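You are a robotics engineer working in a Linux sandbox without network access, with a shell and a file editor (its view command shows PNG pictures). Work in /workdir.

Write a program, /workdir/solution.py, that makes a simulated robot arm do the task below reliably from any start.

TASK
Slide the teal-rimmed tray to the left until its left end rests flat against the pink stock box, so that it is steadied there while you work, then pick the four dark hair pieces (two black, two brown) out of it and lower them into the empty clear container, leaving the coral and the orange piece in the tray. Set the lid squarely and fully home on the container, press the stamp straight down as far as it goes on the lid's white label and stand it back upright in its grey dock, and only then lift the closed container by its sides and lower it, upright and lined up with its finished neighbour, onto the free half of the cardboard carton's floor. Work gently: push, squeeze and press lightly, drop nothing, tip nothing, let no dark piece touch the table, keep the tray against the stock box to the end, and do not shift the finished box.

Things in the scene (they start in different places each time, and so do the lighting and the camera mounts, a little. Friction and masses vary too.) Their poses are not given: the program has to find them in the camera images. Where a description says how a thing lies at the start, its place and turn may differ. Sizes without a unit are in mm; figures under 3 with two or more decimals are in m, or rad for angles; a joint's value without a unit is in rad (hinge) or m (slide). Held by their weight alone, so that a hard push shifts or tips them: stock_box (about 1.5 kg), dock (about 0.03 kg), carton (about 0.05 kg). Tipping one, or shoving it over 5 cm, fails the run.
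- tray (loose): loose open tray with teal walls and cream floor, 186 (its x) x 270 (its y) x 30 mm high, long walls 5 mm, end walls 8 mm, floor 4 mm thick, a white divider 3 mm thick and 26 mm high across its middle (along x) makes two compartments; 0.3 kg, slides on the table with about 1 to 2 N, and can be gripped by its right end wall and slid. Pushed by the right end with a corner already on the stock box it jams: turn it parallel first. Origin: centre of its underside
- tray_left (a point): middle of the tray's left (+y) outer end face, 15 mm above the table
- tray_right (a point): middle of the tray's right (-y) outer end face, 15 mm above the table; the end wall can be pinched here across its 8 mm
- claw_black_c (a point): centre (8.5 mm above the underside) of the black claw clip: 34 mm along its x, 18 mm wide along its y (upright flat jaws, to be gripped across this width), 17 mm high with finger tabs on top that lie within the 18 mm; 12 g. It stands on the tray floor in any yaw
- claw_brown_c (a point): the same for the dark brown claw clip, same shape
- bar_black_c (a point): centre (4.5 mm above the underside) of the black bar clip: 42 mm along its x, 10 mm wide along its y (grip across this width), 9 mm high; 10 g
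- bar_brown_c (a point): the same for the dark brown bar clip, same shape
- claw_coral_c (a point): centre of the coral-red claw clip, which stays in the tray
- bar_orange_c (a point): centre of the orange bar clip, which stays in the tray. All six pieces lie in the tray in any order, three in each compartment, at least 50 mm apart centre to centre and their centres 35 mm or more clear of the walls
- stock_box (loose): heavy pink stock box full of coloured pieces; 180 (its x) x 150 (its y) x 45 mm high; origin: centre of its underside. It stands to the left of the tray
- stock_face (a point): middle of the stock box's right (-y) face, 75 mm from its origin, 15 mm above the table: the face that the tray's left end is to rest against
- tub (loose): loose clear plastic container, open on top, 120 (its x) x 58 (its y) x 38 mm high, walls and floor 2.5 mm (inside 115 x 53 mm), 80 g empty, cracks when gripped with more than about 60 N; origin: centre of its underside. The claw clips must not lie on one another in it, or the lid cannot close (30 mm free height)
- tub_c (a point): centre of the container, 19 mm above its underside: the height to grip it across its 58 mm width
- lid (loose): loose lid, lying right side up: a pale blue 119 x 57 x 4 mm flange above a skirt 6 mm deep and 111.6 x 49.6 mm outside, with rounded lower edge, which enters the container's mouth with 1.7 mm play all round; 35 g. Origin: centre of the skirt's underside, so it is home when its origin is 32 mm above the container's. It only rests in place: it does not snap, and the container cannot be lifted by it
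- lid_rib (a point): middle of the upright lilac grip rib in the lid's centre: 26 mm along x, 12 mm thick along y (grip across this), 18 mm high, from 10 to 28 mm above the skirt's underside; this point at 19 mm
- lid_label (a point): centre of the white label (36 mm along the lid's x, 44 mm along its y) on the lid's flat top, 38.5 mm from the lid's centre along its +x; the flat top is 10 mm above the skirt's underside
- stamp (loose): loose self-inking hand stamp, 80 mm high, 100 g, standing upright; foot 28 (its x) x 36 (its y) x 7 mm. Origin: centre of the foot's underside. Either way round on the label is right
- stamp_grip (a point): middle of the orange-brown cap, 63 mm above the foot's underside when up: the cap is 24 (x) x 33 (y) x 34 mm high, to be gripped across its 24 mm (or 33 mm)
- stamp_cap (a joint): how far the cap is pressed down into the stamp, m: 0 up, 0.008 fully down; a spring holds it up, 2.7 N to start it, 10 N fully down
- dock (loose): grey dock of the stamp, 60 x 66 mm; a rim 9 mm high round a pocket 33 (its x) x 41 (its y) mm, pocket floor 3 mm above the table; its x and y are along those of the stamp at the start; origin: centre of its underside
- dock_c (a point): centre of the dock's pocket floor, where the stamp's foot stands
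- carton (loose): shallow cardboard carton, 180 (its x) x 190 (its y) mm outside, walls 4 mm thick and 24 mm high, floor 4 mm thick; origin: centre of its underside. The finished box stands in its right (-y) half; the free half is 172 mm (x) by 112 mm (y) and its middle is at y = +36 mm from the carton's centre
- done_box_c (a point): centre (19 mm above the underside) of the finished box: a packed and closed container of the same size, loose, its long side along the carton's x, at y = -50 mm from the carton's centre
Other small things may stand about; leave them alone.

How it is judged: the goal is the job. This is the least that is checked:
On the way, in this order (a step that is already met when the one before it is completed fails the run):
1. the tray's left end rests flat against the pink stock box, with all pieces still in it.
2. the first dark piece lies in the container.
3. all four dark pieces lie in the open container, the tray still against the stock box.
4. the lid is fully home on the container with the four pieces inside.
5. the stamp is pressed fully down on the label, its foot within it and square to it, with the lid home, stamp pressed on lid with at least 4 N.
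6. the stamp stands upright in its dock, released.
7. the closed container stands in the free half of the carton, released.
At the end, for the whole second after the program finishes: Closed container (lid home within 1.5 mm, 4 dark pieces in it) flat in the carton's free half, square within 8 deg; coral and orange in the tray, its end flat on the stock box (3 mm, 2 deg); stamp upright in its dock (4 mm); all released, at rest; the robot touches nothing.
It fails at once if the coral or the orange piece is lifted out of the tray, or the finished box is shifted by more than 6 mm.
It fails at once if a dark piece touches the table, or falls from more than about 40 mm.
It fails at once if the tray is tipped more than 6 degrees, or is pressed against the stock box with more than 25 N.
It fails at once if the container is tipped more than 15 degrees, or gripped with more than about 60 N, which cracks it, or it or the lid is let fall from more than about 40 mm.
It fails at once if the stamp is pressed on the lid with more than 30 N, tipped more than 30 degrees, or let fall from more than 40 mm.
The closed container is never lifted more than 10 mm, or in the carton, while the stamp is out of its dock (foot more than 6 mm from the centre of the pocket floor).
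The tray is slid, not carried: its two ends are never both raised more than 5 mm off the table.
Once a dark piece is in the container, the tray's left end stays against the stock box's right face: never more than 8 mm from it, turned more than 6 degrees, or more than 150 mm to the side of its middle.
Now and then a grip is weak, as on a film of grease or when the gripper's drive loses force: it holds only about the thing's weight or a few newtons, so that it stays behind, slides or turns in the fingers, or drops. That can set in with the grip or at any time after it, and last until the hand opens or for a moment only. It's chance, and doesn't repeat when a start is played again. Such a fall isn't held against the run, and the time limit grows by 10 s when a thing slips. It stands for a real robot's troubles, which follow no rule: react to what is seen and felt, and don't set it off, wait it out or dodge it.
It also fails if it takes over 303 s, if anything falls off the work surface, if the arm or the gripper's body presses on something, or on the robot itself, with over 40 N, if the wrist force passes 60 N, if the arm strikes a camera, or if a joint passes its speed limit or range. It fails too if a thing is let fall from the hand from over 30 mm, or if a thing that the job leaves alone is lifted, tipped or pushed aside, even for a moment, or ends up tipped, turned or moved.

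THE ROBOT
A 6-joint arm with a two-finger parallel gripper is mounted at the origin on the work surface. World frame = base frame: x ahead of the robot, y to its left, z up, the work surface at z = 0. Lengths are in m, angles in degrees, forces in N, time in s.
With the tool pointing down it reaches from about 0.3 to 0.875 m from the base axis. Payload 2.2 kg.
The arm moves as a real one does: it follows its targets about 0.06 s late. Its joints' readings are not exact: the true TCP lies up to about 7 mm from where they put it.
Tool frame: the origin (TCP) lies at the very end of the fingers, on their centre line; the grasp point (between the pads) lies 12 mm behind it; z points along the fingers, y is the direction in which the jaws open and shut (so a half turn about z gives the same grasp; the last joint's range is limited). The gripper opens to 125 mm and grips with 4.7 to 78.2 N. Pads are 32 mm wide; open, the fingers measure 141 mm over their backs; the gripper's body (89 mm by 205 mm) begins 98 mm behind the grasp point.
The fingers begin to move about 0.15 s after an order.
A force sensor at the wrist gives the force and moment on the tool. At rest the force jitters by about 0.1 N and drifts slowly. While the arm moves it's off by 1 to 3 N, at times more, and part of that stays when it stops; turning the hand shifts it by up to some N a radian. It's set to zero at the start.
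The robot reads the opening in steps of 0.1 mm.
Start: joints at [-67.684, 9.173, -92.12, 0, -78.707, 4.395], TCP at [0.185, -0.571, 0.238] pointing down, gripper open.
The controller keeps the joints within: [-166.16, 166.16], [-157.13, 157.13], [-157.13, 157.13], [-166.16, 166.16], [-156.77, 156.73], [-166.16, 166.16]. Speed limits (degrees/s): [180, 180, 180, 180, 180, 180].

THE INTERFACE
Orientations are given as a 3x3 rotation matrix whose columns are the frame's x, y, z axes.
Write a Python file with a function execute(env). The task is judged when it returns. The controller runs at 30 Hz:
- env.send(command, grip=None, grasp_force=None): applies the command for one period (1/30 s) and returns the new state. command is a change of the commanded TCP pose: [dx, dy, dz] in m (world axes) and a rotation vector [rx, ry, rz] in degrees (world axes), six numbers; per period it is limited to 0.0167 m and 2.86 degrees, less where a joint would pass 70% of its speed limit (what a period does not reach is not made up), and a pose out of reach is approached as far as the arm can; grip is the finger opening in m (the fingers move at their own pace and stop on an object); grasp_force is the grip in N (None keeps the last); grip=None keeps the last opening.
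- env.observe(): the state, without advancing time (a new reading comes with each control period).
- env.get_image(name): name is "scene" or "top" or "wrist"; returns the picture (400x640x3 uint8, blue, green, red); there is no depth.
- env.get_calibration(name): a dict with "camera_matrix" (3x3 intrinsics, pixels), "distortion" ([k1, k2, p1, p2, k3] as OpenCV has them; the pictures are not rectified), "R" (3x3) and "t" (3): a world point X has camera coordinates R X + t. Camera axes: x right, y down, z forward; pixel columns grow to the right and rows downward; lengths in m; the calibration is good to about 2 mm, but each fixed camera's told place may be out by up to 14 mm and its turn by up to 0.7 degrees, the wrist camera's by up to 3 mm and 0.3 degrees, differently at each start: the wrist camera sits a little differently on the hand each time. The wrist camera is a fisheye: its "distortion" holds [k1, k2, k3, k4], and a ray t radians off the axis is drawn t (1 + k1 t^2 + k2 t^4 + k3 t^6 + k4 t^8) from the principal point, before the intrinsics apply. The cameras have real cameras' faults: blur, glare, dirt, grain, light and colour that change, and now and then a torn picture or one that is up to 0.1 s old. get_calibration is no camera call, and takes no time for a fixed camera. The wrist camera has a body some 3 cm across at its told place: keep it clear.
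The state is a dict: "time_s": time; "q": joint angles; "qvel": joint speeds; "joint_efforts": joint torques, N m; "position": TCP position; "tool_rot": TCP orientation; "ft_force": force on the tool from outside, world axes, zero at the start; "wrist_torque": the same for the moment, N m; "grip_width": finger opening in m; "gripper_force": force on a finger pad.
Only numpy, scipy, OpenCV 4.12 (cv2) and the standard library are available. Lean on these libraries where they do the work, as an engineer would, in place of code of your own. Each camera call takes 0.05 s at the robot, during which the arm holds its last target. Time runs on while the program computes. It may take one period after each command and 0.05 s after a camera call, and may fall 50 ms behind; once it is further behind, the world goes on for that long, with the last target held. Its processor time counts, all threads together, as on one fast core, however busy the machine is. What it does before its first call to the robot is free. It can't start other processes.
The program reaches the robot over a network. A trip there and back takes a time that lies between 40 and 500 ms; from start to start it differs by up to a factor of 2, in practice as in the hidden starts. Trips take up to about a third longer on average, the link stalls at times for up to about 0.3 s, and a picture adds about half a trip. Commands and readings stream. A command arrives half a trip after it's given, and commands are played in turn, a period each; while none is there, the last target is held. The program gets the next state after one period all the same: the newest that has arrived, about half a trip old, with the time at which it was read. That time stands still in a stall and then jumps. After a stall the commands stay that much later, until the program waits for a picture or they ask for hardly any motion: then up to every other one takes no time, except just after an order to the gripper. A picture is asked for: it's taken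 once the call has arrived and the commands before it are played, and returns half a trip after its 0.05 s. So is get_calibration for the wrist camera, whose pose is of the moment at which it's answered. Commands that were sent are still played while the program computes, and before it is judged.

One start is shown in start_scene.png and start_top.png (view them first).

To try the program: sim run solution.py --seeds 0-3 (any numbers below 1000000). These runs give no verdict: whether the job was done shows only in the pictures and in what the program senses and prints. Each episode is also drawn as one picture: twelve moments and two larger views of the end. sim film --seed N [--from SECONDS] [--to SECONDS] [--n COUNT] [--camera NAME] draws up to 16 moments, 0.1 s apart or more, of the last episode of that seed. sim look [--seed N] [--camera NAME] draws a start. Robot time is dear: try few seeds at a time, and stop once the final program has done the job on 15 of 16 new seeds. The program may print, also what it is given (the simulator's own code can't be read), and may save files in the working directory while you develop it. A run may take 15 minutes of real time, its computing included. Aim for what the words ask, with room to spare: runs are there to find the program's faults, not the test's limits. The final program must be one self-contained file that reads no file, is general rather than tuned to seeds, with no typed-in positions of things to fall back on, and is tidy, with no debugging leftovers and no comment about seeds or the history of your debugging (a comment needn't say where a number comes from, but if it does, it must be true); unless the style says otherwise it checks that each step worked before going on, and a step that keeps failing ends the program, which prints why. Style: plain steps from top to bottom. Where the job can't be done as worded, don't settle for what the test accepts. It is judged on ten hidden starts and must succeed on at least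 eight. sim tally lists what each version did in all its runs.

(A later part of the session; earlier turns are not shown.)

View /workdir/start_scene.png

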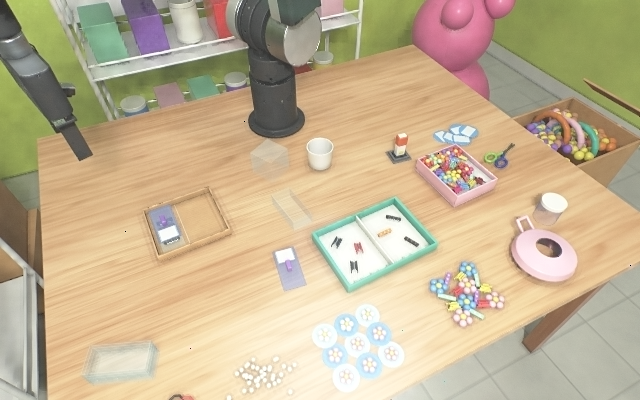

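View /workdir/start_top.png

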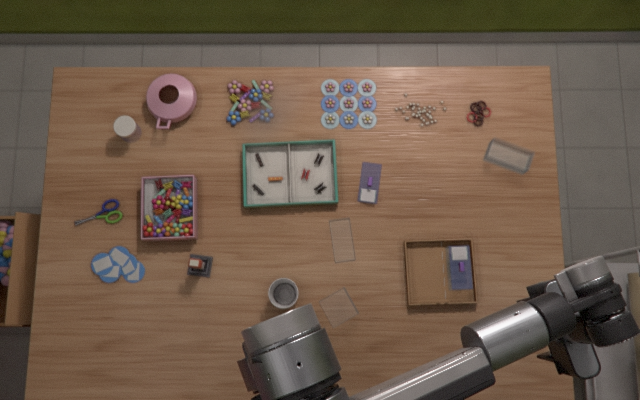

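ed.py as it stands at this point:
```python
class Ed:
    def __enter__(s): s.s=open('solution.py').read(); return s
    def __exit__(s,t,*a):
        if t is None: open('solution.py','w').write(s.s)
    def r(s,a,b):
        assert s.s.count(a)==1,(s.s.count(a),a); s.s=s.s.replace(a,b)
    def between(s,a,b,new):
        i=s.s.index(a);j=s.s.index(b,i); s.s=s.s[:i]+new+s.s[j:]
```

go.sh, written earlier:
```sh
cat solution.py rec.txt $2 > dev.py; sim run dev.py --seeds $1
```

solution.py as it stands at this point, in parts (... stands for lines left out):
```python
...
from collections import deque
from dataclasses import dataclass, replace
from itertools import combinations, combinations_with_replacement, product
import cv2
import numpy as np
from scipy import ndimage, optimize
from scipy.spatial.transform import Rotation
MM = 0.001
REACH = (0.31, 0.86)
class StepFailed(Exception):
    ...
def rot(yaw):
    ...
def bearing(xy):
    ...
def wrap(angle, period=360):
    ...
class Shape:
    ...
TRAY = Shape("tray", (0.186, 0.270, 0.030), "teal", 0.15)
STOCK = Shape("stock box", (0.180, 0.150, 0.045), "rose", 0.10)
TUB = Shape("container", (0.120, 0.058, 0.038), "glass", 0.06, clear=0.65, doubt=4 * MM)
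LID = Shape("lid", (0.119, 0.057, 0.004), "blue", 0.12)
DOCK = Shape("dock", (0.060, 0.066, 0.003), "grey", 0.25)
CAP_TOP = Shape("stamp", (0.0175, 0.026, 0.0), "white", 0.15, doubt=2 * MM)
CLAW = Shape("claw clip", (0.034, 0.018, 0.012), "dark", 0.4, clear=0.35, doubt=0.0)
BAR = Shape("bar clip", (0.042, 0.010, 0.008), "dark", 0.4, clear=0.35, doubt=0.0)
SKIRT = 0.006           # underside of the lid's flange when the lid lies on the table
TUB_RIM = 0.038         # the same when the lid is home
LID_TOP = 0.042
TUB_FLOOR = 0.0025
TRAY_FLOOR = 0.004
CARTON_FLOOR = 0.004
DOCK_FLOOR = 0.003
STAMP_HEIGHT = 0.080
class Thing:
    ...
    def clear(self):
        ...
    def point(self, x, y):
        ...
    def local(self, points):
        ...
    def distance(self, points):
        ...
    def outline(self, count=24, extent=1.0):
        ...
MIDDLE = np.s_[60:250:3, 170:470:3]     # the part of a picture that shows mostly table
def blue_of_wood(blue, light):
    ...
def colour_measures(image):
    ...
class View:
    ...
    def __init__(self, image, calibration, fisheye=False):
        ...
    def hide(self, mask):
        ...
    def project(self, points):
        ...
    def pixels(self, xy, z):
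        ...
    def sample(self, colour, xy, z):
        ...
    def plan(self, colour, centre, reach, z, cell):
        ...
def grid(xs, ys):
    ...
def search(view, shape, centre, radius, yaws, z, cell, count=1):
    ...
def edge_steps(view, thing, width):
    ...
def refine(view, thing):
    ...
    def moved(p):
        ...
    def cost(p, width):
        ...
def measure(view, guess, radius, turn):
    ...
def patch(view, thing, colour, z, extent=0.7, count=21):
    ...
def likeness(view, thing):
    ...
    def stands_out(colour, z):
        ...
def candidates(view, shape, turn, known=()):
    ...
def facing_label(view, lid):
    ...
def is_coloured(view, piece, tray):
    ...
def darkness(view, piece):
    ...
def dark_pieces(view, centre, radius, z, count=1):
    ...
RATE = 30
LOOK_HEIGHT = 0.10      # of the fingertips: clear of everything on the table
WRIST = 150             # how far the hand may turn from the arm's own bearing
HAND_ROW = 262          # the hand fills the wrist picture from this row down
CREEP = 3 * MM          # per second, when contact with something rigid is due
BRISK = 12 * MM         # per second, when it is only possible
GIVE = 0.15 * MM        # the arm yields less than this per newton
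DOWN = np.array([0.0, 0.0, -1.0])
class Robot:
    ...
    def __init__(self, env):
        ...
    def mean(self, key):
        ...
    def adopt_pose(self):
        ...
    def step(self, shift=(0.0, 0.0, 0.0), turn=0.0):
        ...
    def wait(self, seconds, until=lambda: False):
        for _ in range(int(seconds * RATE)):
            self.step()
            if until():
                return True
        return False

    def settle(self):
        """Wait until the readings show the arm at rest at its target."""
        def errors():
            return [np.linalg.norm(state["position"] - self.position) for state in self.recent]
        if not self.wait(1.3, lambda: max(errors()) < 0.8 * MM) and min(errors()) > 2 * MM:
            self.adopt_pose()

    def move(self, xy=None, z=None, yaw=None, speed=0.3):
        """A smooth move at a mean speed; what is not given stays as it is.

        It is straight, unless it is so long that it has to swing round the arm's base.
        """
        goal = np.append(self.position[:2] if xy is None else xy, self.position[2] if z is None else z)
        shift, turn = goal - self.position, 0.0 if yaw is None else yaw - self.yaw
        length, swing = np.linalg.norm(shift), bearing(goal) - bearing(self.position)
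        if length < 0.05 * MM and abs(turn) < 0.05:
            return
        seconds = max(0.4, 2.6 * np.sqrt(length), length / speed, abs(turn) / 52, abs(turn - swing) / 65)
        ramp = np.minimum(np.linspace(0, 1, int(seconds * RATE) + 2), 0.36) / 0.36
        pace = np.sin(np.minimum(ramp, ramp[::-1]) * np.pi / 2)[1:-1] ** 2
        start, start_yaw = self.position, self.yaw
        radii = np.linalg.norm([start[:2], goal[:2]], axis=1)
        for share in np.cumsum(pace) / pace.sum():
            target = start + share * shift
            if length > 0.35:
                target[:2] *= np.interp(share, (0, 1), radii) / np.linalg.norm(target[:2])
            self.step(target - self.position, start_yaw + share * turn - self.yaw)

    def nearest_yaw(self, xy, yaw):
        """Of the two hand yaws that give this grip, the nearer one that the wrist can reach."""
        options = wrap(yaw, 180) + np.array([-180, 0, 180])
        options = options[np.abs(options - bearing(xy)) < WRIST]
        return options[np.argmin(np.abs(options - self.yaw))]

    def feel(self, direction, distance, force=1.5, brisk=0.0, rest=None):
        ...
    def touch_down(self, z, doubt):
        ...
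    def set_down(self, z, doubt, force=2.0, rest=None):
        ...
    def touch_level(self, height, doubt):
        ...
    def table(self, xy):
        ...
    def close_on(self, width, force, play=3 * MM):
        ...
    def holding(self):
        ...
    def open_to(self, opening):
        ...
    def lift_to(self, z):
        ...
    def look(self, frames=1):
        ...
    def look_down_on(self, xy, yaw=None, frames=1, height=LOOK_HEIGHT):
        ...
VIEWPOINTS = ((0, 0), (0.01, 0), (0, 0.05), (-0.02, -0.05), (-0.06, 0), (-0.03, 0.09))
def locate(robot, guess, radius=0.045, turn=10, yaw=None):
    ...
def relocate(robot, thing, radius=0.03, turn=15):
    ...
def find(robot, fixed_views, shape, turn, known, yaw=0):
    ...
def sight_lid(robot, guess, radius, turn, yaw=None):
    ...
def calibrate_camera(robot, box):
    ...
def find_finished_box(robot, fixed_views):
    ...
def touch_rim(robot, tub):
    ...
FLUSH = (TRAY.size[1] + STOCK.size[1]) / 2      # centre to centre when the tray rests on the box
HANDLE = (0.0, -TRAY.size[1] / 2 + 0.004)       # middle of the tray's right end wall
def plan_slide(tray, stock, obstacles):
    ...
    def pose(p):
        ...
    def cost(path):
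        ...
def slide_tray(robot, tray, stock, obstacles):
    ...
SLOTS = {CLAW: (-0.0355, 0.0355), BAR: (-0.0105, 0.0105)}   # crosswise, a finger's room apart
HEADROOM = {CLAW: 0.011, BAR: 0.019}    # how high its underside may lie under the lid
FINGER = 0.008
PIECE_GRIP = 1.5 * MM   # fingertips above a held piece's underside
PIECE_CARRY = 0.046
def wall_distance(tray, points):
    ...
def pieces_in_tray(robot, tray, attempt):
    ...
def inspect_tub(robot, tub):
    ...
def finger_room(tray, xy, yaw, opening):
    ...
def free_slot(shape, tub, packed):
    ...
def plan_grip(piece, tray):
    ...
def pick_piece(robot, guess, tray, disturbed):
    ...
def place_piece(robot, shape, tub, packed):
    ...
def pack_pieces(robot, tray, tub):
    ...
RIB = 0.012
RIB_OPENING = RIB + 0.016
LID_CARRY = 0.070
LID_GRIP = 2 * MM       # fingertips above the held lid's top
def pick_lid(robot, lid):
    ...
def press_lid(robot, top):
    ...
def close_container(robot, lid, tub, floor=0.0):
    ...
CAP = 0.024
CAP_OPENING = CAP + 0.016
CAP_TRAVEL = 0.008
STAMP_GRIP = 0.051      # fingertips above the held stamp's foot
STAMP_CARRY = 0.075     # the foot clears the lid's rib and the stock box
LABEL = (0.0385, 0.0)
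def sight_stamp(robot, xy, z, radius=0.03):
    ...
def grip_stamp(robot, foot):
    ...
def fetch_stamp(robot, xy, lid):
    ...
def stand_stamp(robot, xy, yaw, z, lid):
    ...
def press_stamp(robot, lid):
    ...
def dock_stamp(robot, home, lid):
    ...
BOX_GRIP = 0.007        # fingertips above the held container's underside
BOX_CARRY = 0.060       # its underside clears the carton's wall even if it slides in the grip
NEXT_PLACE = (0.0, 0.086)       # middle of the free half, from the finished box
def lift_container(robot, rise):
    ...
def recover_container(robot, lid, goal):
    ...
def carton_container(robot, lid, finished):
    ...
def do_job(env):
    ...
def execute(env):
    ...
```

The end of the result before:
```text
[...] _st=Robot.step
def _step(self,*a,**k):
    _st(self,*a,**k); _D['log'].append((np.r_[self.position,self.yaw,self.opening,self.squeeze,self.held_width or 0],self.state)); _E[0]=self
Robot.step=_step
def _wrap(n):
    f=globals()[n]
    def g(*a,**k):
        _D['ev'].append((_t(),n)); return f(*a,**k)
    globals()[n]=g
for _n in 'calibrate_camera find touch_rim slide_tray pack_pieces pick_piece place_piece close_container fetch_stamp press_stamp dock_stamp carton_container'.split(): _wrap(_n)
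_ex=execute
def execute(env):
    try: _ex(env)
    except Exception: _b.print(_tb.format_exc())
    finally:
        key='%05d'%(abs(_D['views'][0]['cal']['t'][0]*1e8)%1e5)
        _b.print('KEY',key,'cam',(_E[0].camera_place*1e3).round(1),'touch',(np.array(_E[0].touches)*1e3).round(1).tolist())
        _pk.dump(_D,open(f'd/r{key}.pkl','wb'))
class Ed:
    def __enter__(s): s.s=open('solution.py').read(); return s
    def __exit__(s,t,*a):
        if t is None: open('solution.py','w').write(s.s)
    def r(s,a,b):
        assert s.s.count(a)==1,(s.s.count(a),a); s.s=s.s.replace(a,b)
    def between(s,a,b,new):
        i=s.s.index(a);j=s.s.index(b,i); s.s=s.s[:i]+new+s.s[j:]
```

```bash
cd /workdir && cp solution.py v_arcbug.py && python3 - <<'E'
from ed import Ed
with Ed() as e:
    e.between('        It is straight, unless it is so long','    def nearest_yaw','''        A short one is straight. A long one swings round the arm's base, and is checked on arrival.
        """
        start, start_yaw = self.position, self.yaw
        goal = np.append(start[:2] if xy is None else xy, start[2] if z is None else z)
        length, turn = np.linalg.norm(goal - start), 0.0 if yaw is None else yaw - start_yaw
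        if length < 0.05 * MM and abs(turn) < 0.05:
            return
        swing, far = bearing(goal) - bearing(start), length > 0.35
        radii = np.linalg.norm([start[:2], goal[:2]], axis=1)
        if far:
            length = np.linalg.norm([radii.max() * np.radians(swing), np.ptp(radii), goal[2] - start[2]])
        seconds = max(0.4, 2.6 * np.sqrt(length), length / speed, abs(turn) / 52, abs(turn - swing) / 65)
        ramp = np.minimum(np.linspace(0, 1, int(seconds * RATE) + 2), 0.36) / 0.36
        pace = np.sin(np.minimum(ramp, ramp[::-1]) * np.pi / 2)[1:-1] ** 2
        for share in np.cumsum(pace) / pace.sum():
            target = start + share * (goal - start)
            if far:
                target[:2] = rot(bearing(start) + share * swing)[:, 0] * np.interp(share, (0, 1), radii)
            self.step(target - self.position, start_yaw + share * turn - self.yaw)
        if far:
            self.settle()
            self.move(goal[:2], goal[2], start_yaw + turn, speed)

''')
E
sh go.sh 200,207 2>&1 | tail -60
```

```text
seed 200: ran (224.74 s, 3.74 s of it while the program computed)
  peaks (forces smoothed over 0.04 s; joint_speed as a share of its limit): {'wrist_N': 13.55, 'joint_speed': 0.49}
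  printed:
      58.6 tray: -3.1 mm from the stock box, turned 0.3 degrees
      80.5 pieces: 1 in the container, 1 seen there
      98.7 pieces: 2 in the container, 2 seen there
     118.5 pieces: 3 in the container, 3 seen there
     140.4 pieces: 4 in the container, 4 seen there
     163.0 lid: its top is 0.1 mm above home
     188.2 stamp: pressed 8.1 mm with 14.0 N
     201.4 stamp: stands 0.3 mm from where it stood
     222.8 container: 0.7 mm and 0.2 degrees from its place
     222.8 Done.
    KEY 56229 cam [  66.4  -19.4 -204.2] touch [[653.0, -243.7, -4.4], [499.4, 181.6, -3.5], [496.5, 116.7, -3.5]]
seed 207: ran (211.28 s, 3.82 s of it while the program computed)
  peaks (forces smoothed over 0.04 s; joint_speed as a share of its limit): {'wrist_N': 13.56, 'joint_speed': 0.57}
  printed:
      50.4 tray: -2.1 mm from the stock box, turned -0.0 degrees
      72.1 pieces: 1 in the container, 1 seen there
      89.9 pieces: 2 in the container, 2 seen there
     110.0 pieces: 3 in the container, 3 seen there
     126.5 pieces: 4 in the container, 4 seen there
     151.8 lid: its top is -0.0 mm above home
     176.3 stamp: pressed 8.1 mm with 13.7 N
     188.7 stamp: stands 0.2 mm from where it stood
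     209.5 container: 0.4 mm and -0.0 degrees from its place
     209.5 Done.
    KEY 03189 cam [  64.5  -18.8 -203.5] touch [[661.7, -203.8, -4.2], [578.1, 183.6, -3.7], [533.5, 57.1, -3.6]]
seed 200 drawn, picture: /workdir/pics/film_40_200.png
seed 207 drawn, picture: /workdir/pics/film_40_207.png
2 run
```

```bash
cd /workdir && cat > st.py <<'E'
import pickle,sys,numpy as np
for k in sys.argv[1:]:
    D=pickle.load(open(f'd/r{k}.pkl','rb')); L=D['log']
    c=np.array([l[0] for l in L]); p=np.array([l[1]['position'] for l in L]); t=np.array([l[1]['time_s'] for l in L])
    mv=np.r_[False,(np.abs(np.diff(c[:,:4],axis=0)).max(1)>1e-9)]
    runs=[];i=0
    while i<len(mv):
        if not mv[i]:
            j=i
            while j<len(mv) and not mv[j]: j+=1
            runs.append((j-i,np.linalg.norm(p[j-1]-c[j-1,:3])*1e3,t[j-1])); i=j
        else: i+=1
    r=np.array([x for x in runs if x[0]>5])
    print(k,'moving',mv.sum()/30,'still',(~mv).sum()/30,'n',len(r),'median wait',np.median(r[:,0])/30,'err pct',np.percentile(r[:,1],[50,90,99]).round(2),'views',len(D['views']),'total',t[-1])
    print([(round(a,1),b) for a,b in D['ev']])
E
python3 st.py 56229 03189; sim tally | tail -20
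```

```text
56229 moving 154.3 still 47.43333333333333 n 81 median wait 0.5666666666666667 err pct [0.39 0.79 4.66] views 42 total 222.85
[(6.2, 'calibrate_camera'), (12.3, 'find'), (16.8, 'find'), (26.4, 'touch_rim'), (34.9, 'find'), (39.8, 'find'), (43.2, 'find'), (47.4, 'slide_tray'), (58.6, 'pack_pieces'), (59.9, 'pick_piece'), (69.9, 'place_piece'), (80.5, 'pick_piece'), (87.7, 'place_piece'), (98.7, 'pick_piece'), (108.0, 'place_piece'), (118.5, 'pick_piece'), (126.2, 'place_piece'), (146.7, 'close_container'), (166.6, 'fetch_stamp'), (174.1, 'press_stamp'), (188.7, 'dock_stamp'), (201.4, 'carton_container')]
03189 moving 149.26666666666668 still 44.03333333333333 n 75 median wait 0.5666666666666667 err pct [0.4  0.91 4.42] views 36 total 209.4917
[(5.7, 'calibrate_camera'), (11.5, 'find'), (15.6, 'find'), (20.0, 'touch_rim'), (28.0, 'find'), (32.3, 'find'), (35.7, 'find'), (39.8, 'slide_tray'), (50.4, 'pack_pieces'), (51.5, 'pick_piece'), (61.7, 'place_piece'), (72.1, 'pick_piece'), (79.1, 'place_piece'), (89.9, 'pick_piece'), (99.6, 'place_piece'), (110.0, 'pick_piece'), (116.7, 'place_piece'), (131.0, 'close_container'), (155.1, 'fetch_stamp'), (162.2, 'press_stamp'), (176.7, 'dock_stamp'), (188.7, 'carton_container')]
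versions 1-3: 5 runs
version 4, dev.py: 1 runs, on seeds 5; peak wrist force 62 N, highest fall 0 mm, largest shift of a thing to be left alone 0 mm
version 5, dev.py: 1 runs, on seeds 5; peak wrist force 9 N, highest fall 0 mm, largest shift of a thing to be left alone 0 mm
version 6, dev.py: 4 runs, on seeds 0-3; peak wrist force 52 N, highest fall 14 mm, largest shift of a thing to be left alone 0 mm
version 7, dev.py: 4 runs, on seeds 0,23-24,35; peak wrist force 16 N, highest fall 0 mm, largest shift of a thing to be left alone 0 mm
version 8, dev.py: 3 runs, on seeds 24,32,37; peak wrist force 14 N, highest fall 0 mm, largest shift of a thing to be left alone 0 mm
version 9, dev.py: 1 runs, on seeds 24; peak wrist force 14 N, highest fall 0 mm, largest shift of a thing to be left alone 0 mm
version 10, dev.py: 1 runs, on seeds 7; peak wrist force 14 N, highest fall 13 mm, largest shift of a thing to be left alone 0 mm
version 11, dev.py: 1 runs, on seeds 4; peak wrist force 14 N, highest fall 35 mm, largest shift of a thing to be left alone 0 mm
version 12, dev.py: 1 runs, on seeds 4; peak wrist force 14 N, highest fall 34 mm, largest shift of a thing to be left alone 0 mm
version 13, dev.py: 8 runs, on seeds 100-107; peak wrist force 17 N, highest fall 1 mm, largest shift of a thing to be left alone 0 mm
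version 14, solution.py: 8 runs, on seeds 200-207; peak wrist force 60 N, highest fall 0 mm, largest shift of a thing to be left alone 0 mm
version 15, dev.py: 2 runs, on seeds 200,207; peak wrist force 14 N, highest fall 0 mm, largest shift of a thing to be left alone 0 mm
The program as it stands hasn't run.
```

```bash
cd /workdir && python3 - <<'E'
from ed import Ed
with Ed() as e:
    e.r('''    def settle(self):
        """Wait until the readings show the arm at rest at its target."""''','''    def settle(self, slack=2 * MM):
        """Wait until the readings show the arm at its target; if it stays over slack away, adopt that."""''')
    e.r("and min(errors()) > 2 * MM:","and min(errors()) > slack:")
    e.r('''        self.settle()
        image =''','''        self.settle(slack=0.7 * MM)
        image =''')
E
python3 -m pyflakes solution.py; python3 - <<'E'
import ast,re
s=open('/workdir/solution.py').read(); t=ast.parse(s)
names=[n.name for n in ast.walk(t) if isinstance(n,(ast.FunctionDef,ast.ClassDef))]+[x.id for n in t.body if isinstance(n,ast.Assign) for x in n.targets]
print([n for n in names if len(re.findall(r'\b'+n+r'\b',s))<2], max(map(len,s.splitlines())))
E
sim run solution.py --seeds 300-307
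```

```text
['execute'] 106
seed 300: ran (196.69 s, 3.33 s of it while the program computed)
  peaks (forces smoothed over 0.04 s; joint_speed as a share of its limit): {'wrist_N': 13.64, 'joint_speed': 0.57}
  printed:
    tray: -2.7 mm from the stock box, turned -0.2 degrees
    pieces: 1 in the container, 1 seen there
    pieces: 2 in the container, 2 seen there
    pieces: 3 in the container, 3 seen there
    pieces: 4 in the container, 4 seen there
    lid: its top is -0.0 mm above home
    stamp: pressed 8.1 mm with 15.0 N
    stamp: stands 0.5 mm from where it stood
    container: 0.4 mm and -0.1 degrees from its place
    Done.
seed 301: ran (230.97 s, 4.08 s of it while the program computed)
  peaks (forces smoothed over 0.04 s; joint_speed as a share of its limit): {'wrist_N': 14.59, 'joint_speed': 0.56}
  printed:
    tray: -2.6 mm from the stock box, turned 0.0 degrees
    pieces: 1 in the container, 1 seen there
    pieces: 2 in the container, 2 seen there
    pieces: 3 in the container, 3 seen there
    pieces: 4 in the container, 4 seen there
    lid: not home, looking for it again
    lid: its top is -0.0 mm above home
    stamp: pressed 8.1 mm with 14.1 N
    stamp: stands 0.7 mm from where it stood
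    container: 1.7 mm and -0.2 degrees from its place
    Done.
seed 302: ran (201.55 s, 3.55 s of it while the program computed)
  peaks (forces smoothed over 0.04 s; joint_speed as a share of its limit): {'wrist_N': 13.47, 'joint_speed': 0.55}
  printed:
    tray: -0.8 mm from the stock box, turned 0.1 degrees
    pieces: 1 in the container, 1 seen there
    pieces: 2 in the container, 2 seen there
    pieces: 3 in the container, 3 seen there
    pieces: 4 in the container, 4 seen there
    lid: its top is -0.0 mm above home
    stamp: pressed 8.1 mm with 13.8 N
    stamp: stands 0.5 mm from where it stood
    container: 1.5 mm and 0.0 degrees from its place
    Done.
seed 303: ran (208.58 s, 3.82 s of it while the program computed)
  peaks (forces smoothed over 0.04 s; joint_speed as a share of its limit): {'wrist_N': 13.81, 'joint_speed': 0.5}
  printed:
    tray: -2.5 mm from the stock box, turned 0.2 degrees
    pieces: 1 in the container, 1 seen there
    pieces: 2 in the container, 2 seen there
    pieces: 3 in the container, 3 seen there
    pieces: 4 in the container, 4 seen there
    lid: its top is -0.0 mm above home
    stamp: pressed 8.1 mm with 14.2 N
    stamp: stands 0.2 mm from where it stood
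    container: 0.6 mm and -0.1 degrees from its place
    Done.
seed 304: ran (215.87 s, 3.99 s of it while the program computed)
  peaks (forces smoothed over 0.04 s; joint_speed as a share of its limit): {'wrist_N': 14.67, 'joint_speed': 0.57}
  printed:
    tray: -3.4 mm from the stock box, turned 0.0 degrees
    pieces: 1 in the container, 1 seen there
    pieces: 2 in the container, 2 seen there
    pieces: 3 in the container, 3 seen there
    pieces: 4 in the container, 4 seen there
    lid: its top is -0.0 mm above home
    stamp: pressed 8.1 mm with 15.2 N
    stamp: stands 0.7 mm from where it stood
    container: 1.3 mm and -0.4 degrees from its place
    Done.
seed 305: ran (210.56 s, 4.12 s of it while the program computed)
  peaks (forces smoothed over 0.04 s; joint_speed as a share of its limit): {'wrist_N': 15.09, 'joint_speed': 0.56}
  printed:
    tray: -1.7 mm from the stock box, turned 0.1 degrees
    pieces: 1 in the container, 1 seen there
    pieces: 2 in the container, 2 seen there
    pieces: 3 in the container, 3 seen there
    pieces: 4 in the container, 4 seen there
    lid: its top is -0.0 mm above home
    stamp: pressed 8.1 mm with 16.3 N
    stamp: stands 0.3 mm from where it stood
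    container: 1.0 mm and 0.0 degrees from its place
    Done.
seed 306: ran (211.8 s, 3.93 s of it while the program computed)
  peaks (forces smoothed over 0.04 s; joint_speed as a share of its limit): {'wrist_N': 13.0, 'joint_speed': 0.58}
  printed:
    tray: -1.3 mm from the stock box, turned -0.2 degrees
    pieces: 1 in the container, 1 seen there
    pieces: 2 in the container, 2 seen there
    pieces: 3 in the container, 3 seen there
    pieces: 4 in the container, 4 seen there
    lid: its top is -0.0 mm above home
    stamp: pressed 8.1 mm with 13.9 N
    stamp: stands 0.3 mm from where it stood
    container: 1.2 mm and 0.2 degrees from its place
    Done.
seed 307: ran (230.92 s, 3.88 s of it while the program computed)
  peaks (forces smoothed over 0.04 s; joint_speed as a share of its limit): {'wrist_N': 13.78, 'joint_speed': 0.52}
  printed:
    tray: -3.0 mm from the stock box, turned 0.2 degrees
    pieces: 1 in the container, 1 seen there
    pieces: 2 in the container, 2 seen there
    pieces: 3 in the container, 3 seen there
    pieces: 4 in the container, 4 seen there
    lid: its top is -0.0 mm above home
    stamp: pressed 8.1 mm with 13.9 N
    stamp: stands 0.2 mm from where it stood
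    container: 0.4 mm and 0.2 degrees from its place
    Done.
seed 300 drawn, picture: /workdir/pics/film_48_300.png
seed 301 drawn, picture: /workdir/pics/film_48_301.png
seed 302 drawn, picture: /workdir/pics/film_48_302.png
seed 303 drawn, picture: /workdir/pics/film_48_303.png
seed 304 drawn, picture: /workdir/pics/film_48_304.png
seed 305 drawn, picture: /workdir/pics/film_48_305.png
seed 306 drawn, picture: /workdir/pics/film_48_306.png
seed 307 drawn, picture: /workdir/pics/film_48_307.png
8 run
```

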